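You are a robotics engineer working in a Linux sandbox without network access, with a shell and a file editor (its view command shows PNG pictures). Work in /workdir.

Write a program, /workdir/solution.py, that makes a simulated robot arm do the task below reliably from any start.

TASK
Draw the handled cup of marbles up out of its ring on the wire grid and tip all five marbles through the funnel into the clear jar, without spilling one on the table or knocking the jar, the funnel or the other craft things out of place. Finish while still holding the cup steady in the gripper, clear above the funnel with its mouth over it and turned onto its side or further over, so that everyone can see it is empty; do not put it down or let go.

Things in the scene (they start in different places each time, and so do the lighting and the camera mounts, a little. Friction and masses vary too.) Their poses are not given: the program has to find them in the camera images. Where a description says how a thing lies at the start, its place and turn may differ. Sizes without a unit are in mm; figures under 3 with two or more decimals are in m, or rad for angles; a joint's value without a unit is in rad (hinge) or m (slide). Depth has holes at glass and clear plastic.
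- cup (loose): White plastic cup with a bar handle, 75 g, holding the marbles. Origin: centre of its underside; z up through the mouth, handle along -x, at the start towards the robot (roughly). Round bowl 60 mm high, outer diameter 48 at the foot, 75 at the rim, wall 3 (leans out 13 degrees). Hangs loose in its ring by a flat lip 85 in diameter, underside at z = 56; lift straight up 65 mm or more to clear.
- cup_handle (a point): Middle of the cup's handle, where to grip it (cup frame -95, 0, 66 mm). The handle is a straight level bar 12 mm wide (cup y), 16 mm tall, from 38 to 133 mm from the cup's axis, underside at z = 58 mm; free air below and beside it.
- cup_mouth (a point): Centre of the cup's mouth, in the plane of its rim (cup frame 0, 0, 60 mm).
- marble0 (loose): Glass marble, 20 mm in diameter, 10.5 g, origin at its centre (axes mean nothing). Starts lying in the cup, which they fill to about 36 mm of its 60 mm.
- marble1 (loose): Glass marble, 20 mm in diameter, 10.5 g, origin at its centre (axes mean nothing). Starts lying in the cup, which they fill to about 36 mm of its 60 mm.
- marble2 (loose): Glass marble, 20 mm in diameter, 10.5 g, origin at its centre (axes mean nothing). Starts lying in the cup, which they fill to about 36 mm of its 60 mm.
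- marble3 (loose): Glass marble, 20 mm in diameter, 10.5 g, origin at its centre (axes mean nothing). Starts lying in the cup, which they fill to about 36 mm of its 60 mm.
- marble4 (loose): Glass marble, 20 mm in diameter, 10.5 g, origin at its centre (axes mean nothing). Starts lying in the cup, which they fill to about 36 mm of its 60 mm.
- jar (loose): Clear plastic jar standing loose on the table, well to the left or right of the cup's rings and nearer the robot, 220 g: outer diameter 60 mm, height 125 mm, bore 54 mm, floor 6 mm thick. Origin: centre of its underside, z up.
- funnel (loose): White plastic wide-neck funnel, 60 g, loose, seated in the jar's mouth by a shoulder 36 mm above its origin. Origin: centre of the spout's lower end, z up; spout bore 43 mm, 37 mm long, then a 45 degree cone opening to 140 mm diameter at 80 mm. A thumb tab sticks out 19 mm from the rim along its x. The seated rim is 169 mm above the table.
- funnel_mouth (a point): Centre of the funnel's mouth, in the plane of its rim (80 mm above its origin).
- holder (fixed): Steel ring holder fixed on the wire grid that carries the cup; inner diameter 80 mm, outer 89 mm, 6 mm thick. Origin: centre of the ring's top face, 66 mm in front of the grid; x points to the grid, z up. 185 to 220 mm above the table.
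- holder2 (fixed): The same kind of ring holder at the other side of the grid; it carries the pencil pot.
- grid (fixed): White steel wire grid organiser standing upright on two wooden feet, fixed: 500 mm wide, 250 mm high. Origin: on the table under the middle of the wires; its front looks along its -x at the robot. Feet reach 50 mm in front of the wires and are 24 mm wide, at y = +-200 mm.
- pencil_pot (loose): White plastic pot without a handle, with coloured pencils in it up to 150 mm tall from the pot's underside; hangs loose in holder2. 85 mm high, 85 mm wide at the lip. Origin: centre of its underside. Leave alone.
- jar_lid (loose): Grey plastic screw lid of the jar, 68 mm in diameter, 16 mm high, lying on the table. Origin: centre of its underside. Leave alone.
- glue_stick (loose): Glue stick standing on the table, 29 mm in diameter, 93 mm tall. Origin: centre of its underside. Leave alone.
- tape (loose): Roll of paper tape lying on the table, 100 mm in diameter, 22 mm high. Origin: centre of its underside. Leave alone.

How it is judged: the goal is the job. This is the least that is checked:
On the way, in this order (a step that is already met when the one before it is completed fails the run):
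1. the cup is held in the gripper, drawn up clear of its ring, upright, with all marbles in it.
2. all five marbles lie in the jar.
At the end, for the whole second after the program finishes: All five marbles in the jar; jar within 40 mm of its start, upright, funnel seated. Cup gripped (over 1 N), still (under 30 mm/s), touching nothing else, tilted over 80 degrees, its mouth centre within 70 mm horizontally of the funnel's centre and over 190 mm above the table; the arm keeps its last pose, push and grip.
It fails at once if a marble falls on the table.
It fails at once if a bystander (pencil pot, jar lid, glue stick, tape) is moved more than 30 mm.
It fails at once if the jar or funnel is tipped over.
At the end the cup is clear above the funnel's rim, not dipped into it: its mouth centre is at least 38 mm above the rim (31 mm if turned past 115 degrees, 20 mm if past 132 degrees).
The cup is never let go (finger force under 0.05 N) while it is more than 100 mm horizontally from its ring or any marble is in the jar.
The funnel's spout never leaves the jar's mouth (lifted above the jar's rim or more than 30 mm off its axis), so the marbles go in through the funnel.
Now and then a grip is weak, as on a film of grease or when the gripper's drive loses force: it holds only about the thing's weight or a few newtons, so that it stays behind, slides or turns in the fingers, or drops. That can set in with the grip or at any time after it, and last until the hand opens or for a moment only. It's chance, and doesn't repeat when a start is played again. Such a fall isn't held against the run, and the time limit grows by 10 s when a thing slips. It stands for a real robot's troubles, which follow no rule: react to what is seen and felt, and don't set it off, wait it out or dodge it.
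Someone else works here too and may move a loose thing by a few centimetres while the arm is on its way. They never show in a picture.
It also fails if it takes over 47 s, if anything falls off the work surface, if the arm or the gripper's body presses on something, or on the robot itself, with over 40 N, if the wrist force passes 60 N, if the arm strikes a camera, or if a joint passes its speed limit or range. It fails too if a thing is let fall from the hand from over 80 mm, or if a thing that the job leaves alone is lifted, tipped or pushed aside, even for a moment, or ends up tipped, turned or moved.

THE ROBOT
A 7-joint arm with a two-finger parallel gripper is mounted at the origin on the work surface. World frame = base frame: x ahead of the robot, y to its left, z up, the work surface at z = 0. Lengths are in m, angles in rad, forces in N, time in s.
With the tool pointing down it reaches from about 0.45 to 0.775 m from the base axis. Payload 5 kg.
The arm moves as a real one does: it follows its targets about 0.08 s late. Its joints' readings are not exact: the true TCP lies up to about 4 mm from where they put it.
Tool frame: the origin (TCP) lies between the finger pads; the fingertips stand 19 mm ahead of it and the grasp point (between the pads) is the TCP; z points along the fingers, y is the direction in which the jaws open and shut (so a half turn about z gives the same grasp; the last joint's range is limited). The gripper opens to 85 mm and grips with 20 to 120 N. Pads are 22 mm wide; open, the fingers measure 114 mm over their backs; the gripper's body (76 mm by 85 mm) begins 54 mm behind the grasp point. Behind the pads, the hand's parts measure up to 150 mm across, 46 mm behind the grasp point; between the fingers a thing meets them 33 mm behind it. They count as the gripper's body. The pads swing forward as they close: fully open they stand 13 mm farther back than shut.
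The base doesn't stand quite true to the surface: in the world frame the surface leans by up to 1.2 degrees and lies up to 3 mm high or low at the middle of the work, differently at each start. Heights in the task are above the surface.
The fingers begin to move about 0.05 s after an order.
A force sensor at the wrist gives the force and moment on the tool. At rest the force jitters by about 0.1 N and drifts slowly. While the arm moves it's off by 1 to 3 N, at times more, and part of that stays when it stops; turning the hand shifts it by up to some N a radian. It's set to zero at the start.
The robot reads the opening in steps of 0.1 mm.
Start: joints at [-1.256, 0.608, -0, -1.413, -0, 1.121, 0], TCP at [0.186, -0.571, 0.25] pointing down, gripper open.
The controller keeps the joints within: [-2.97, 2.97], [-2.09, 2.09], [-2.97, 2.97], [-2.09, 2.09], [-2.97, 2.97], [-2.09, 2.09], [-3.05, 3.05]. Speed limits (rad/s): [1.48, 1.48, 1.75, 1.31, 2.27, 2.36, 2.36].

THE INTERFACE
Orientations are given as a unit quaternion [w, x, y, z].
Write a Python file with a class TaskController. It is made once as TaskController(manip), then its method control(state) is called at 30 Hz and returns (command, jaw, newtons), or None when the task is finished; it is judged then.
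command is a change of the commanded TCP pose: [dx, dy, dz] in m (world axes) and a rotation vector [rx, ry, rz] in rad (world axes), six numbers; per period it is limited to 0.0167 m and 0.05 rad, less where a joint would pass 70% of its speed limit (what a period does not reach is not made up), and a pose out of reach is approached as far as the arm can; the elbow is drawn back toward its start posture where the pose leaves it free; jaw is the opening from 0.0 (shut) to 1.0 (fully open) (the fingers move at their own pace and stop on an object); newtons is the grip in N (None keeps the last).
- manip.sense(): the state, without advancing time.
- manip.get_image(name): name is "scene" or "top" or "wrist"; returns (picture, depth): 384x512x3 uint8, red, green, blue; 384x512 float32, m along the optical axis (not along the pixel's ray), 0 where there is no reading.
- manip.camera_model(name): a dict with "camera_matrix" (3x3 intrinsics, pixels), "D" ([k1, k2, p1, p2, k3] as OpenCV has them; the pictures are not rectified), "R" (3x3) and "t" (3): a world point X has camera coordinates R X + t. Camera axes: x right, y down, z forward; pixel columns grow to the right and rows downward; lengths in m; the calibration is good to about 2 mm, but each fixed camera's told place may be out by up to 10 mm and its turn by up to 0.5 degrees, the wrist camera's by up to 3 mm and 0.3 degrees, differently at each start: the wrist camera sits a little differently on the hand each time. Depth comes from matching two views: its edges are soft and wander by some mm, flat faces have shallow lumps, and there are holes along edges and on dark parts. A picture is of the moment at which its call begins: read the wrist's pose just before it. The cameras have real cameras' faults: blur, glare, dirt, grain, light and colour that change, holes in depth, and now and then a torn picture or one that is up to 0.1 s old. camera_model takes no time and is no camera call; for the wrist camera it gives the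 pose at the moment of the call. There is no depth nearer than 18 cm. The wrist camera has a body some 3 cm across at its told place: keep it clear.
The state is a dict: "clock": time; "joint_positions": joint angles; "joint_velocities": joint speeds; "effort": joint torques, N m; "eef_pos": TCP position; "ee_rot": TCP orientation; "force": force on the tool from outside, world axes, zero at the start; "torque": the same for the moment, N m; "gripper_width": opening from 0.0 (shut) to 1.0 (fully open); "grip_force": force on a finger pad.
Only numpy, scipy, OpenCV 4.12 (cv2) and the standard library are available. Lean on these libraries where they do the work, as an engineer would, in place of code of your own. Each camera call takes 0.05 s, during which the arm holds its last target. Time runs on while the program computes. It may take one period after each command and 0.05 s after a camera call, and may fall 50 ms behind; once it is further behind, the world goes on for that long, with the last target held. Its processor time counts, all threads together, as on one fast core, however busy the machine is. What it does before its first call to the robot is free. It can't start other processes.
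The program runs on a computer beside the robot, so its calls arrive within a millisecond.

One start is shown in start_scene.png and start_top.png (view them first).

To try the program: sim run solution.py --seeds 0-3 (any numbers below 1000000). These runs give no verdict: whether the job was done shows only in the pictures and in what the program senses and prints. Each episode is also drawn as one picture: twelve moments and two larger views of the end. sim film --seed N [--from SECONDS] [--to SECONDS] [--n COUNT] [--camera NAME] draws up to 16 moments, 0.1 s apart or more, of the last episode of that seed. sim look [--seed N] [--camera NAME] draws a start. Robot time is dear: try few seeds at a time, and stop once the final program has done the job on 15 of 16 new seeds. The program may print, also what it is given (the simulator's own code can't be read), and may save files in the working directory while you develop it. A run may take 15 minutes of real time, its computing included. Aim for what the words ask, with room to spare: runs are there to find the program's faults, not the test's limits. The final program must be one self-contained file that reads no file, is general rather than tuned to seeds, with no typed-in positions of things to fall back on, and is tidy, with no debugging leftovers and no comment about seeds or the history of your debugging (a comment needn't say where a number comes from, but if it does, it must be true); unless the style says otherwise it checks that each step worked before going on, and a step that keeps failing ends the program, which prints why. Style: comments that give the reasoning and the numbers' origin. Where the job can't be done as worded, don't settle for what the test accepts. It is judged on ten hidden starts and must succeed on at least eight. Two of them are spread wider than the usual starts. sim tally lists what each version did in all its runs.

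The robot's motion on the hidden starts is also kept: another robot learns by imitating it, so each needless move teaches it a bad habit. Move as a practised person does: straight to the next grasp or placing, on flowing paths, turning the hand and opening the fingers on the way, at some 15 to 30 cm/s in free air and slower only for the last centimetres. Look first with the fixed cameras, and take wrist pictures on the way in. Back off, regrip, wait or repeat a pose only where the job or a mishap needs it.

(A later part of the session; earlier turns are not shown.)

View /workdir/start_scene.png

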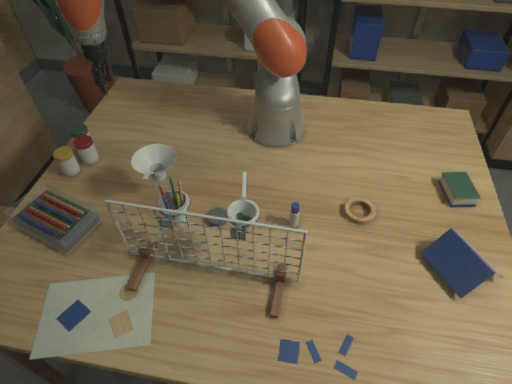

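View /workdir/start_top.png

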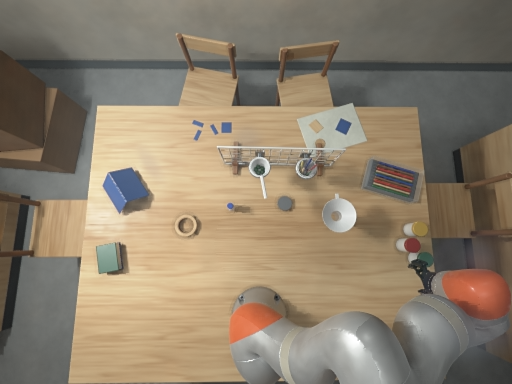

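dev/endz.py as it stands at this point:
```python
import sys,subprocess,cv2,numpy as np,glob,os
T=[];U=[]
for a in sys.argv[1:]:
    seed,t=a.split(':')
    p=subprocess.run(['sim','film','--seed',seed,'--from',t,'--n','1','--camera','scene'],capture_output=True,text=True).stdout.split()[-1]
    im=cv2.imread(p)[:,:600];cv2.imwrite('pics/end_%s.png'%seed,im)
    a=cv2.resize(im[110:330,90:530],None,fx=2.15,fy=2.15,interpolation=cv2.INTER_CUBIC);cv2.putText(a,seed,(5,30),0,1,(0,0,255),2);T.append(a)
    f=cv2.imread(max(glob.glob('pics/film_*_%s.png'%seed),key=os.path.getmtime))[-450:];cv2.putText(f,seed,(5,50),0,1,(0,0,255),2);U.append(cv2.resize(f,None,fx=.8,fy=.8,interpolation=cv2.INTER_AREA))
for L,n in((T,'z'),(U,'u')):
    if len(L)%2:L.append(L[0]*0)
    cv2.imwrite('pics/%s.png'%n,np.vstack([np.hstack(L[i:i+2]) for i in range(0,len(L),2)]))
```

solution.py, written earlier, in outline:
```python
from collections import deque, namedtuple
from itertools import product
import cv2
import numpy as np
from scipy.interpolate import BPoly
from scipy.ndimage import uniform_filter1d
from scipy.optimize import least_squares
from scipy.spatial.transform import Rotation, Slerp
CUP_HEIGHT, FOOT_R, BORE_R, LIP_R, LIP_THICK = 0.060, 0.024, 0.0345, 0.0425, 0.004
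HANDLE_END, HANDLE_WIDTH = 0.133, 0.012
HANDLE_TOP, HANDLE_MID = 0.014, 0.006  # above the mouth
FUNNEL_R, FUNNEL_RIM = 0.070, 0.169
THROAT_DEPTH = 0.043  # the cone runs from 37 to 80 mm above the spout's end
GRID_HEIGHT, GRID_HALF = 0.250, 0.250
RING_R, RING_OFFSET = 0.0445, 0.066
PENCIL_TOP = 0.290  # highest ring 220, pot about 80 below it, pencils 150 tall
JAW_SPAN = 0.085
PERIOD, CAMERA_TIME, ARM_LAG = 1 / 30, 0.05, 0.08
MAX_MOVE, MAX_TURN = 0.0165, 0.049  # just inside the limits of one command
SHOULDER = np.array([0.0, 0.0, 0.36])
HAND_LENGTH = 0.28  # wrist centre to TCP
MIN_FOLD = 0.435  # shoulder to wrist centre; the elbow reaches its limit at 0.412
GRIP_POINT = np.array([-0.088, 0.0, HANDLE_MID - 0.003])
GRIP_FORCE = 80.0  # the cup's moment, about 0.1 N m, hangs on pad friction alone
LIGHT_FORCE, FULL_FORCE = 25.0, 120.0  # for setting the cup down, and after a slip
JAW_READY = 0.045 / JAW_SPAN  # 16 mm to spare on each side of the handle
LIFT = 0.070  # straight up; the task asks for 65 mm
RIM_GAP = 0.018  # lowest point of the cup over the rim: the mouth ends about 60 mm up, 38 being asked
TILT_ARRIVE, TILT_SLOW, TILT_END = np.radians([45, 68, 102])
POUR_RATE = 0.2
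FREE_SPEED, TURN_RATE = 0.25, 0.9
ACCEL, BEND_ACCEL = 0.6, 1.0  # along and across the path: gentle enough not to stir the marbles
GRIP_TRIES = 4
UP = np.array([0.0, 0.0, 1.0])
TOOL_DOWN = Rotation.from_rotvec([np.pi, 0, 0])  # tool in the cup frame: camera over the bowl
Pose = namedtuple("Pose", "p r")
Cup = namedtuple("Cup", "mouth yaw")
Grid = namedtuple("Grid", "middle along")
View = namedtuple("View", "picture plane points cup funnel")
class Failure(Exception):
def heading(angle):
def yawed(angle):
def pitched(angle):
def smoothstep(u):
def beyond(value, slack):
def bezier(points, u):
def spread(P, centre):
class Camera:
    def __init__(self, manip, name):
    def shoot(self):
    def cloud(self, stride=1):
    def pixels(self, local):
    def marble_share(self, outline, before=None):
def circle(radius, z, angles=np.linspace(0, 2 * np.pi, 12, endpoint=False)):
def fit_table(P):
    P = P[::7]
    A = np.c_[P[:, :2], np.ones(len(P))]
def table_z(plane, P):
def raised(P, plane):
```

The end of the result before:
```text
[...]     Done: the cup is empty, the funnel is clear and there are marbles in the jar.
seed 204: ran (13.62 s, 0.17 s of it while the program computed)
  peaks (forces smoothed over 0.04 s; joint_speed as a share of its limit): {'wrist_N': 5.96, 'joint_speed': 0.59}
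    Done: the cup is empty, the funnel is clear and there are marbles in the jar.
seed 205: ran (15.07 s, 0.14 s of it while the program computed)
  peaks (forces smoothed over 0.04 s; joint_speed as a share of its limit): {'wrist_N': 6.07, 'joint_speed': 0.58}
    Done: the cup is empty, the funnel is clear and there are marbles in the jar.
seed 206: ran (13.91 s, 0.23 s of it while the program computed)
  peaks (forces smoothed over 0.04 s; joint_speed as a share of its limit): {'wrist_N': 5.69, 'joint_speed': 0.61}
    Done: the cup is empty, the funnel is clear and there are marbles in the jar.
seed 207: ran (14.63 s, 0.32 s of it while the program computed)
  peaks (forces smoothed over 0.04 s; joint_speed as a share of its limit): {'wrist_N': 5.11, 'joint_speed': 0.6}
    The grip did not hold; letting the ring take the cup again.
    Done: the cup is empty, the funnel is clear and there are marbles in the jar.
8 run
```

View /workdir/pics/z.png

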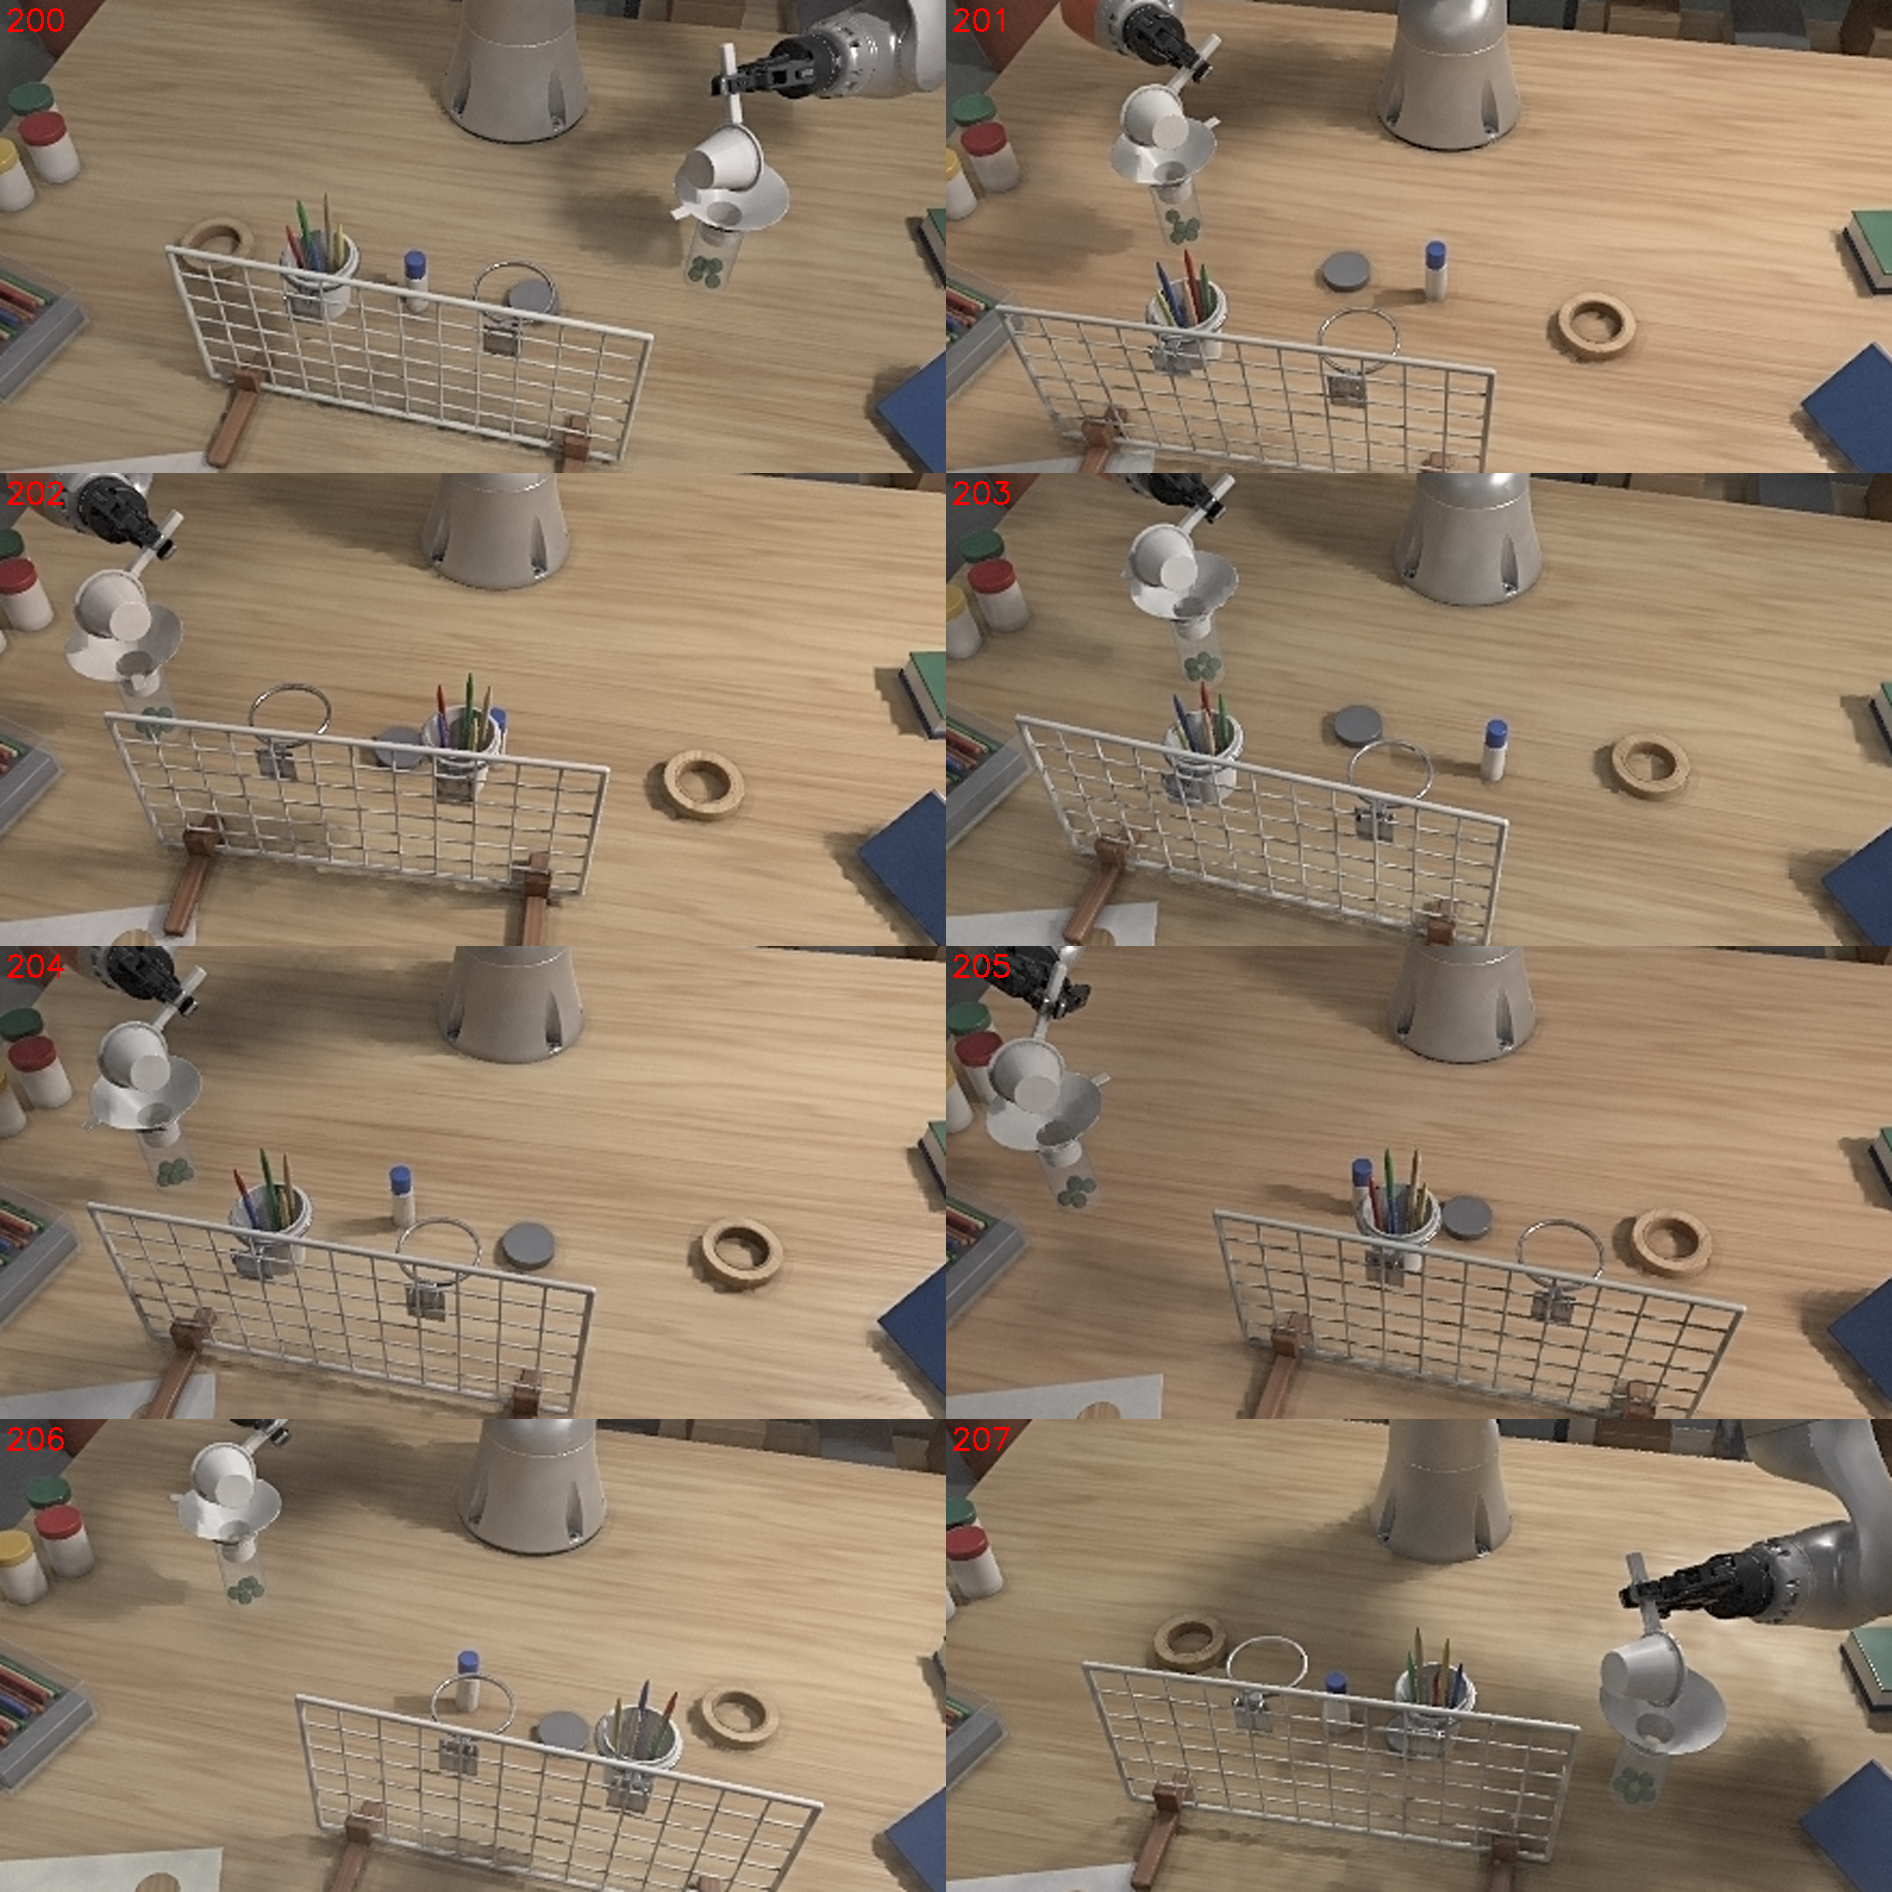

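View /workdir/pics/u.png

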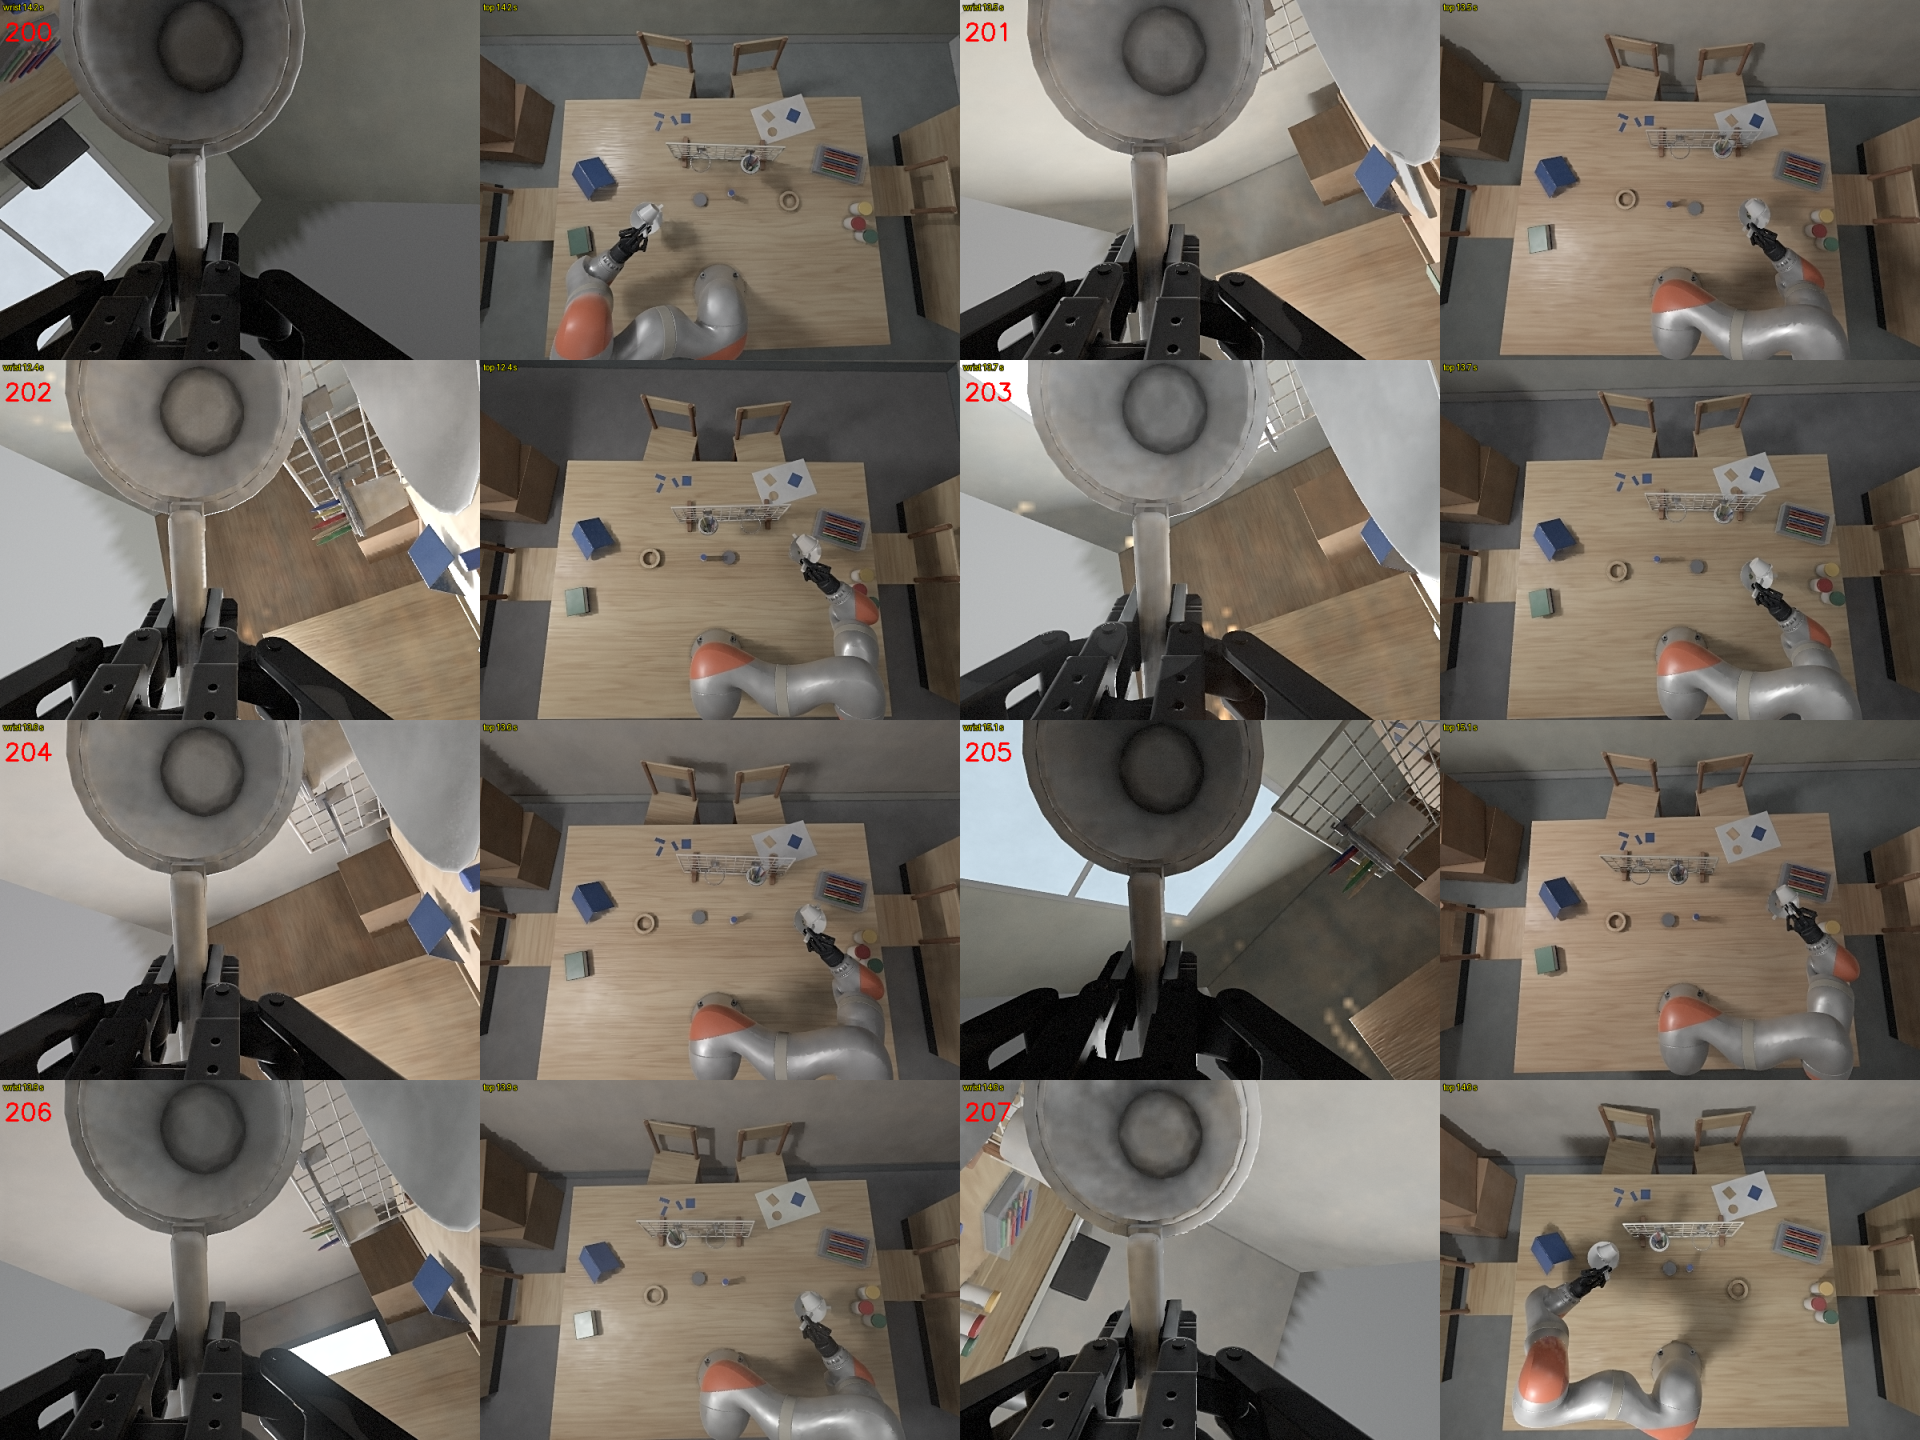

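```bash
cd /workdir; sim run solution.py --seeds 208-215 | tee data/b.txt | grep -v "printed:\|drawn"; python dev/endz.py $(awk '/: ran/{gsub(/[:(]/,"");printf "%s:%.1f ",$2,$4-0.2}' data/b.txt); sim tally | tail -4; cat > dev/clr.py <<'E'
import sys,pickle;sys.path.insert(0,'.')
from solution import *
for k in (2,3,4,5,9,10,11,13,14,17):
    log,ims=pickle.load(open('data/r%03d.pkl'%k,'rb'))
    class N:
        def camera_model(s,n):return cur[2]
        def get_image(s,n):return cur[3]
    cur=ims[0];c=Camera(N(),'scene');c.shoot();P=c.cloud();pl=fit_table(P);H=raised(P,pl);xy=find_funnel(H);cs=find_cup(H)
    W=[i for i in ims if i[0]=='wrist'];cur=W[2];w=Camera(N(),'wrist');w.shoot();Q=w.cloud(2);cw=find_cup_near(Q,cs.mouth)
    xy=xy+(cw.mouth-cs.mouth)[:2];h=Q[:,2]-table_z(pl,Q);rim=table_z(pl,xy)+np.median(h[h<.03])+FUNNEL_RIM
    m=W[-1][2];cam=-m['R'].T@m['t'];st=log[-1][0];r=Rotation.from_quat(st['ee_rot'],scalar_first=True)*TOOL_DOWN.inv();mouth=st['eef_pos']-r.apply(GRIP_POINT)
    print(k,'side %+d'%np.sign(xy[1]),'tilt %.0f'%np.degrees(tilt_of(r)),'mouth off %.0f up %.0f'%(1e3*spread(mouth,xy),1e3*(mouth[2]-rim)),'camera to tab circle %.0f'%(1e3*np.hypot(max(spread(cam,xy)-.089,0),cam[2]-rim)))
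E
python dev/clr.py
```

View /workdir/pics/z.png

View /workdir/pics/u.png

```text
seed 208: ran (13.12 s, 0.27 s of it while the program computed)
  peaks (forces smoothed over 0.04 s; joint_speed as a share of its limit): {'wrist_N': 4.71, 'joint_speed': 0.52}
    Done: the cup is empty, the funnel is clear and there are marbles in the jar.
seed 209: ran (13.39 s, 0.26 s of it while the program computed)
  peaks (forces smoothed over 0.04 s; joint_speed as a share of its limit): {'wrist_N': 5.75, 'joint_speed': 0.59}
    Done: the cup is empty, the funnel is clear and there are marbles in the jar.
seed 210: ran (15.26 s, 0.46 s of it while the program computed)
  peaks (forces smoothed over 0.04 s; joint_speed as a share of its limit): {'wrist_N': 5.14, 'joint_speed': 0.5}
    The grip did not hold; letting the ring take the cup again.
    Done: the cup is empty, the funnel is clear and there are marbles in the jar.
seed 211: ran (13.41 s, 0.19 s of it while the program computed)
  peaks (forces smoothed over 0.04 s; joint_speed as a share of its limit): {'wrist_N': 5.21, 'joint_speed': 0.58}
    Done: the cup is empty, the funnel is clear and there are marbles in the jar.
seed 212: ran (12.5 s, 0.07 s of it while the program computed)
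  peaks (forces smoothed over 0.04 s; joint_speed as a share of its limit): {'wrist_N': 4.7, 'joint_speed': 0.54}
    Done: the cup is empty, the funnel is clear and there are marbles in the jar.
seed 213: ran (14.6 s, 0.05 s of it while the program computed)
  peaks (forces smoothed over 0.04 s; joint_speed as a share of its limit): {'wrist_N': 6.67, 'joint_speed': 0.57}
    Done: the cup is empty, the funnel is clear and there are marbles in the jar.
seed 214: ran (13.05 s, 0.07 s of it while the program computed)
  peaks (forces smoothed over 0.04 s; joint_speed as a share of its limit): {'wrist_N': 5.55, 'joint_speed': 0.6}
    Done: the cup is empty, the funnel is clear and there are marbles in the jar.
seed 215: ran (12.78 s, 0.12 s of it while the program computed)
  peaks (forces smoothed over 0.04 s; joint_speed as a share of its limit): {'wrist_N': 5.37, 'joint_speed': 0.64}
    Done: the cup is empty, the funnel is clear and there are marbles in the jar.
8 run
version 9, dev/cur.py: 2 runs, on seeds 13-14; peak wrist force 8 N, highest fall 208 mm, largest shift of a thing to be left alone 5 mm
version 10, solution.py: 8 runs, on seeds 100-107; peak wrist force 7 N, highest fall 121 mm, largest shift of a thing to be left alone 1 mm
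version 11, dev/cur.py: 1 runs, on seeds 102; peak wrist force 5 N, highest fall 146 mm, largest shift of a thing to be left alone 0 mm
version 12, solution.py as it stands: 16 runs, on seeds 200-215; peak wrist force 7 N, highest fall 144 mm, largest shift of a thing to be left alone 1 mm
2 side +1 tilt 102 mouth off 9 up 57 camera to tab circle 62
3 side -1 tilt 102 mouth off 9 up 60 camera to tab circle 35
4 side +1 tilt 102 mouth off 12 up 59 camera to tab circle 62
5 side -1 tilt 102 mouth off 7 up 60 camera to tab circle 36
9 side +1 tilt 101 mouth off 7 up 57 camera to tab circle 63
10 side +1 tilt 102 mouth off 8 up 59 camera to tab circle 63
11 side +1 tilt 102 mouth off 5 up 60 camera to tab circle 71
13 side +1 tilt 102 mouth off 12 up 60 camera to tab circle 64
14 side +1 tilt 101 mouth off 5 up 61 camera to tab circle 68
17 side -1 tilt 102 mouth off 10 up 59 camera to tab circle 33
```

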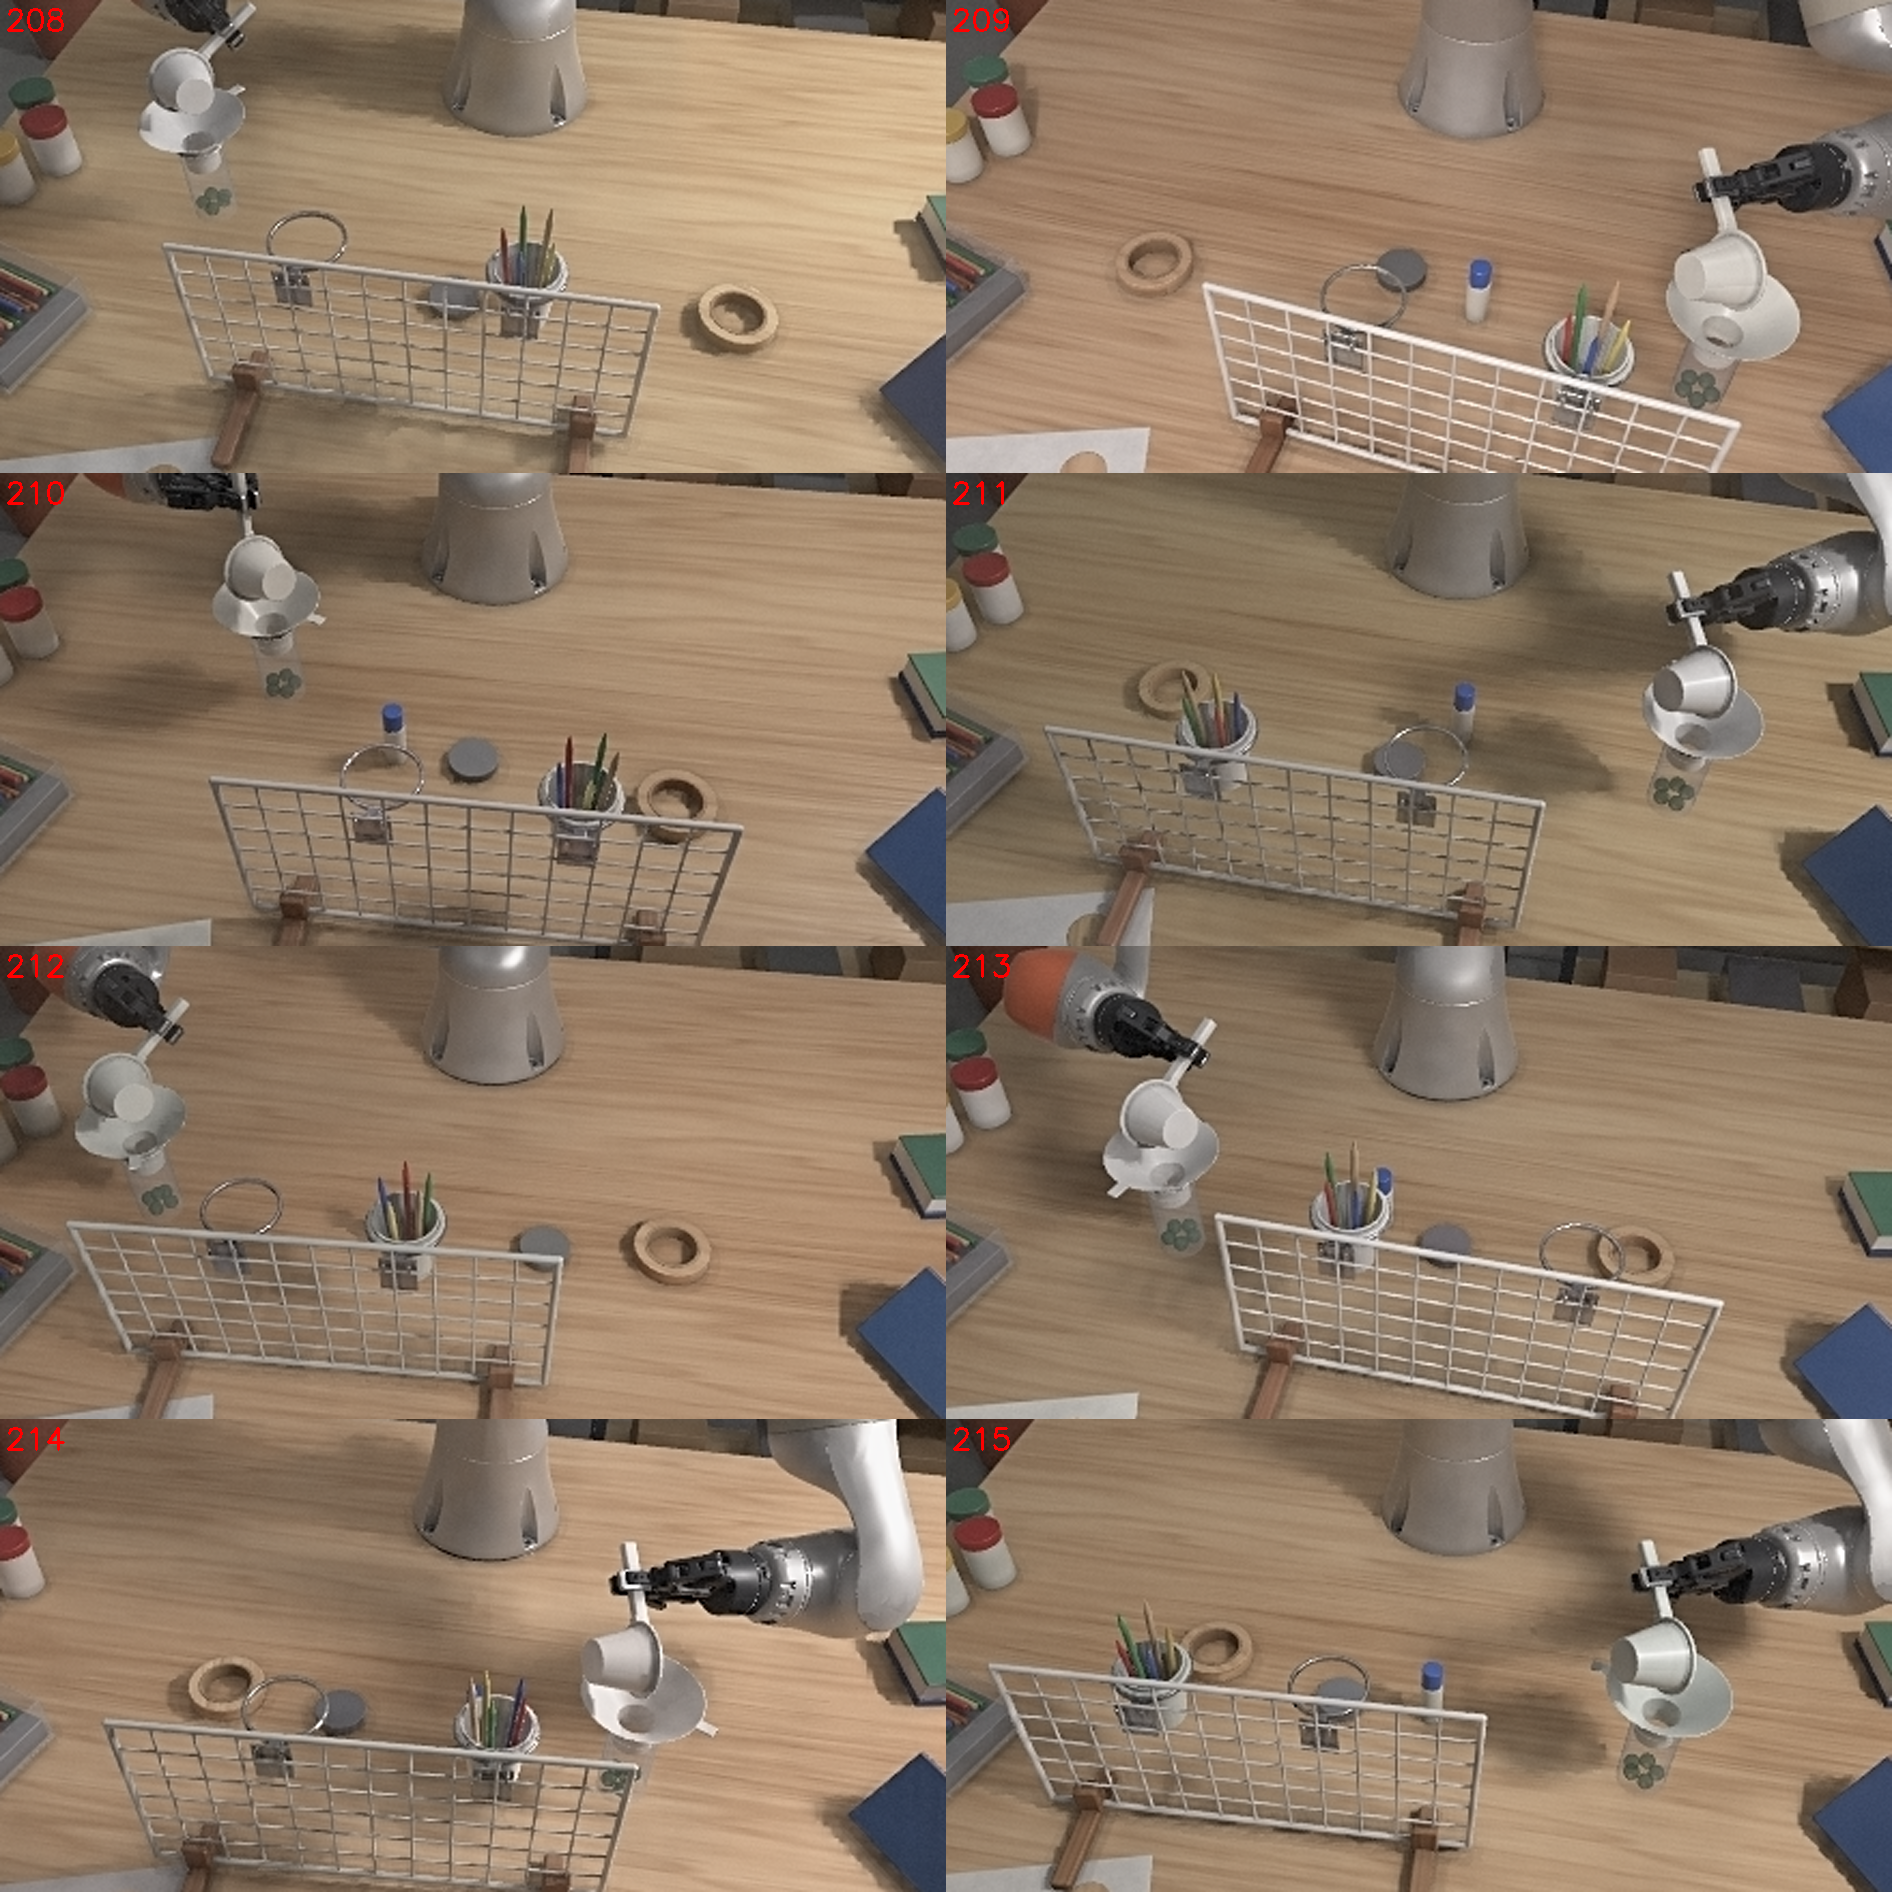

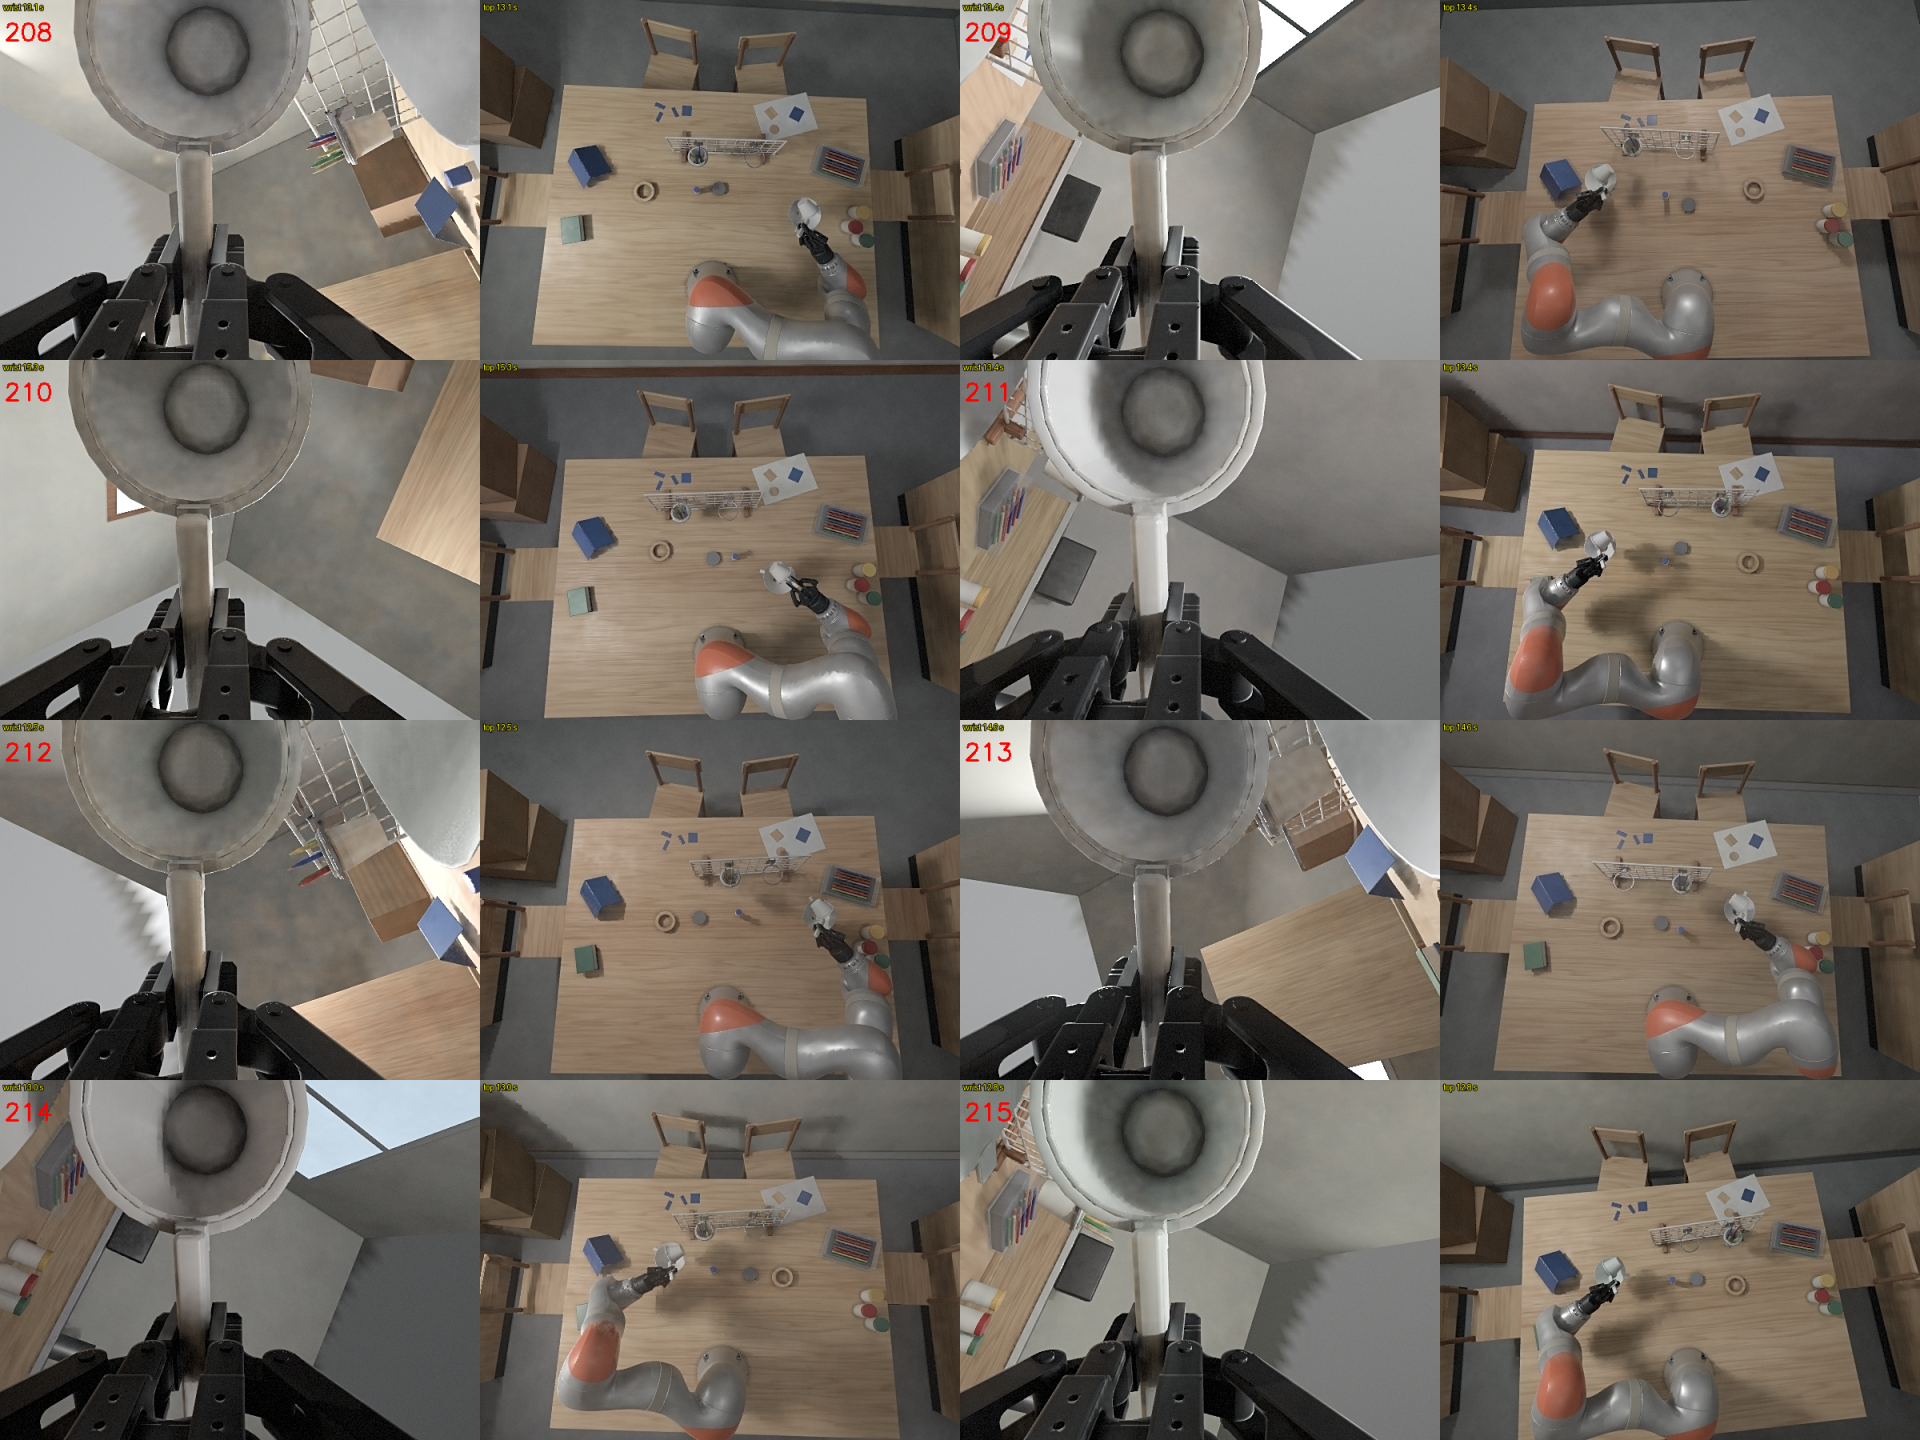

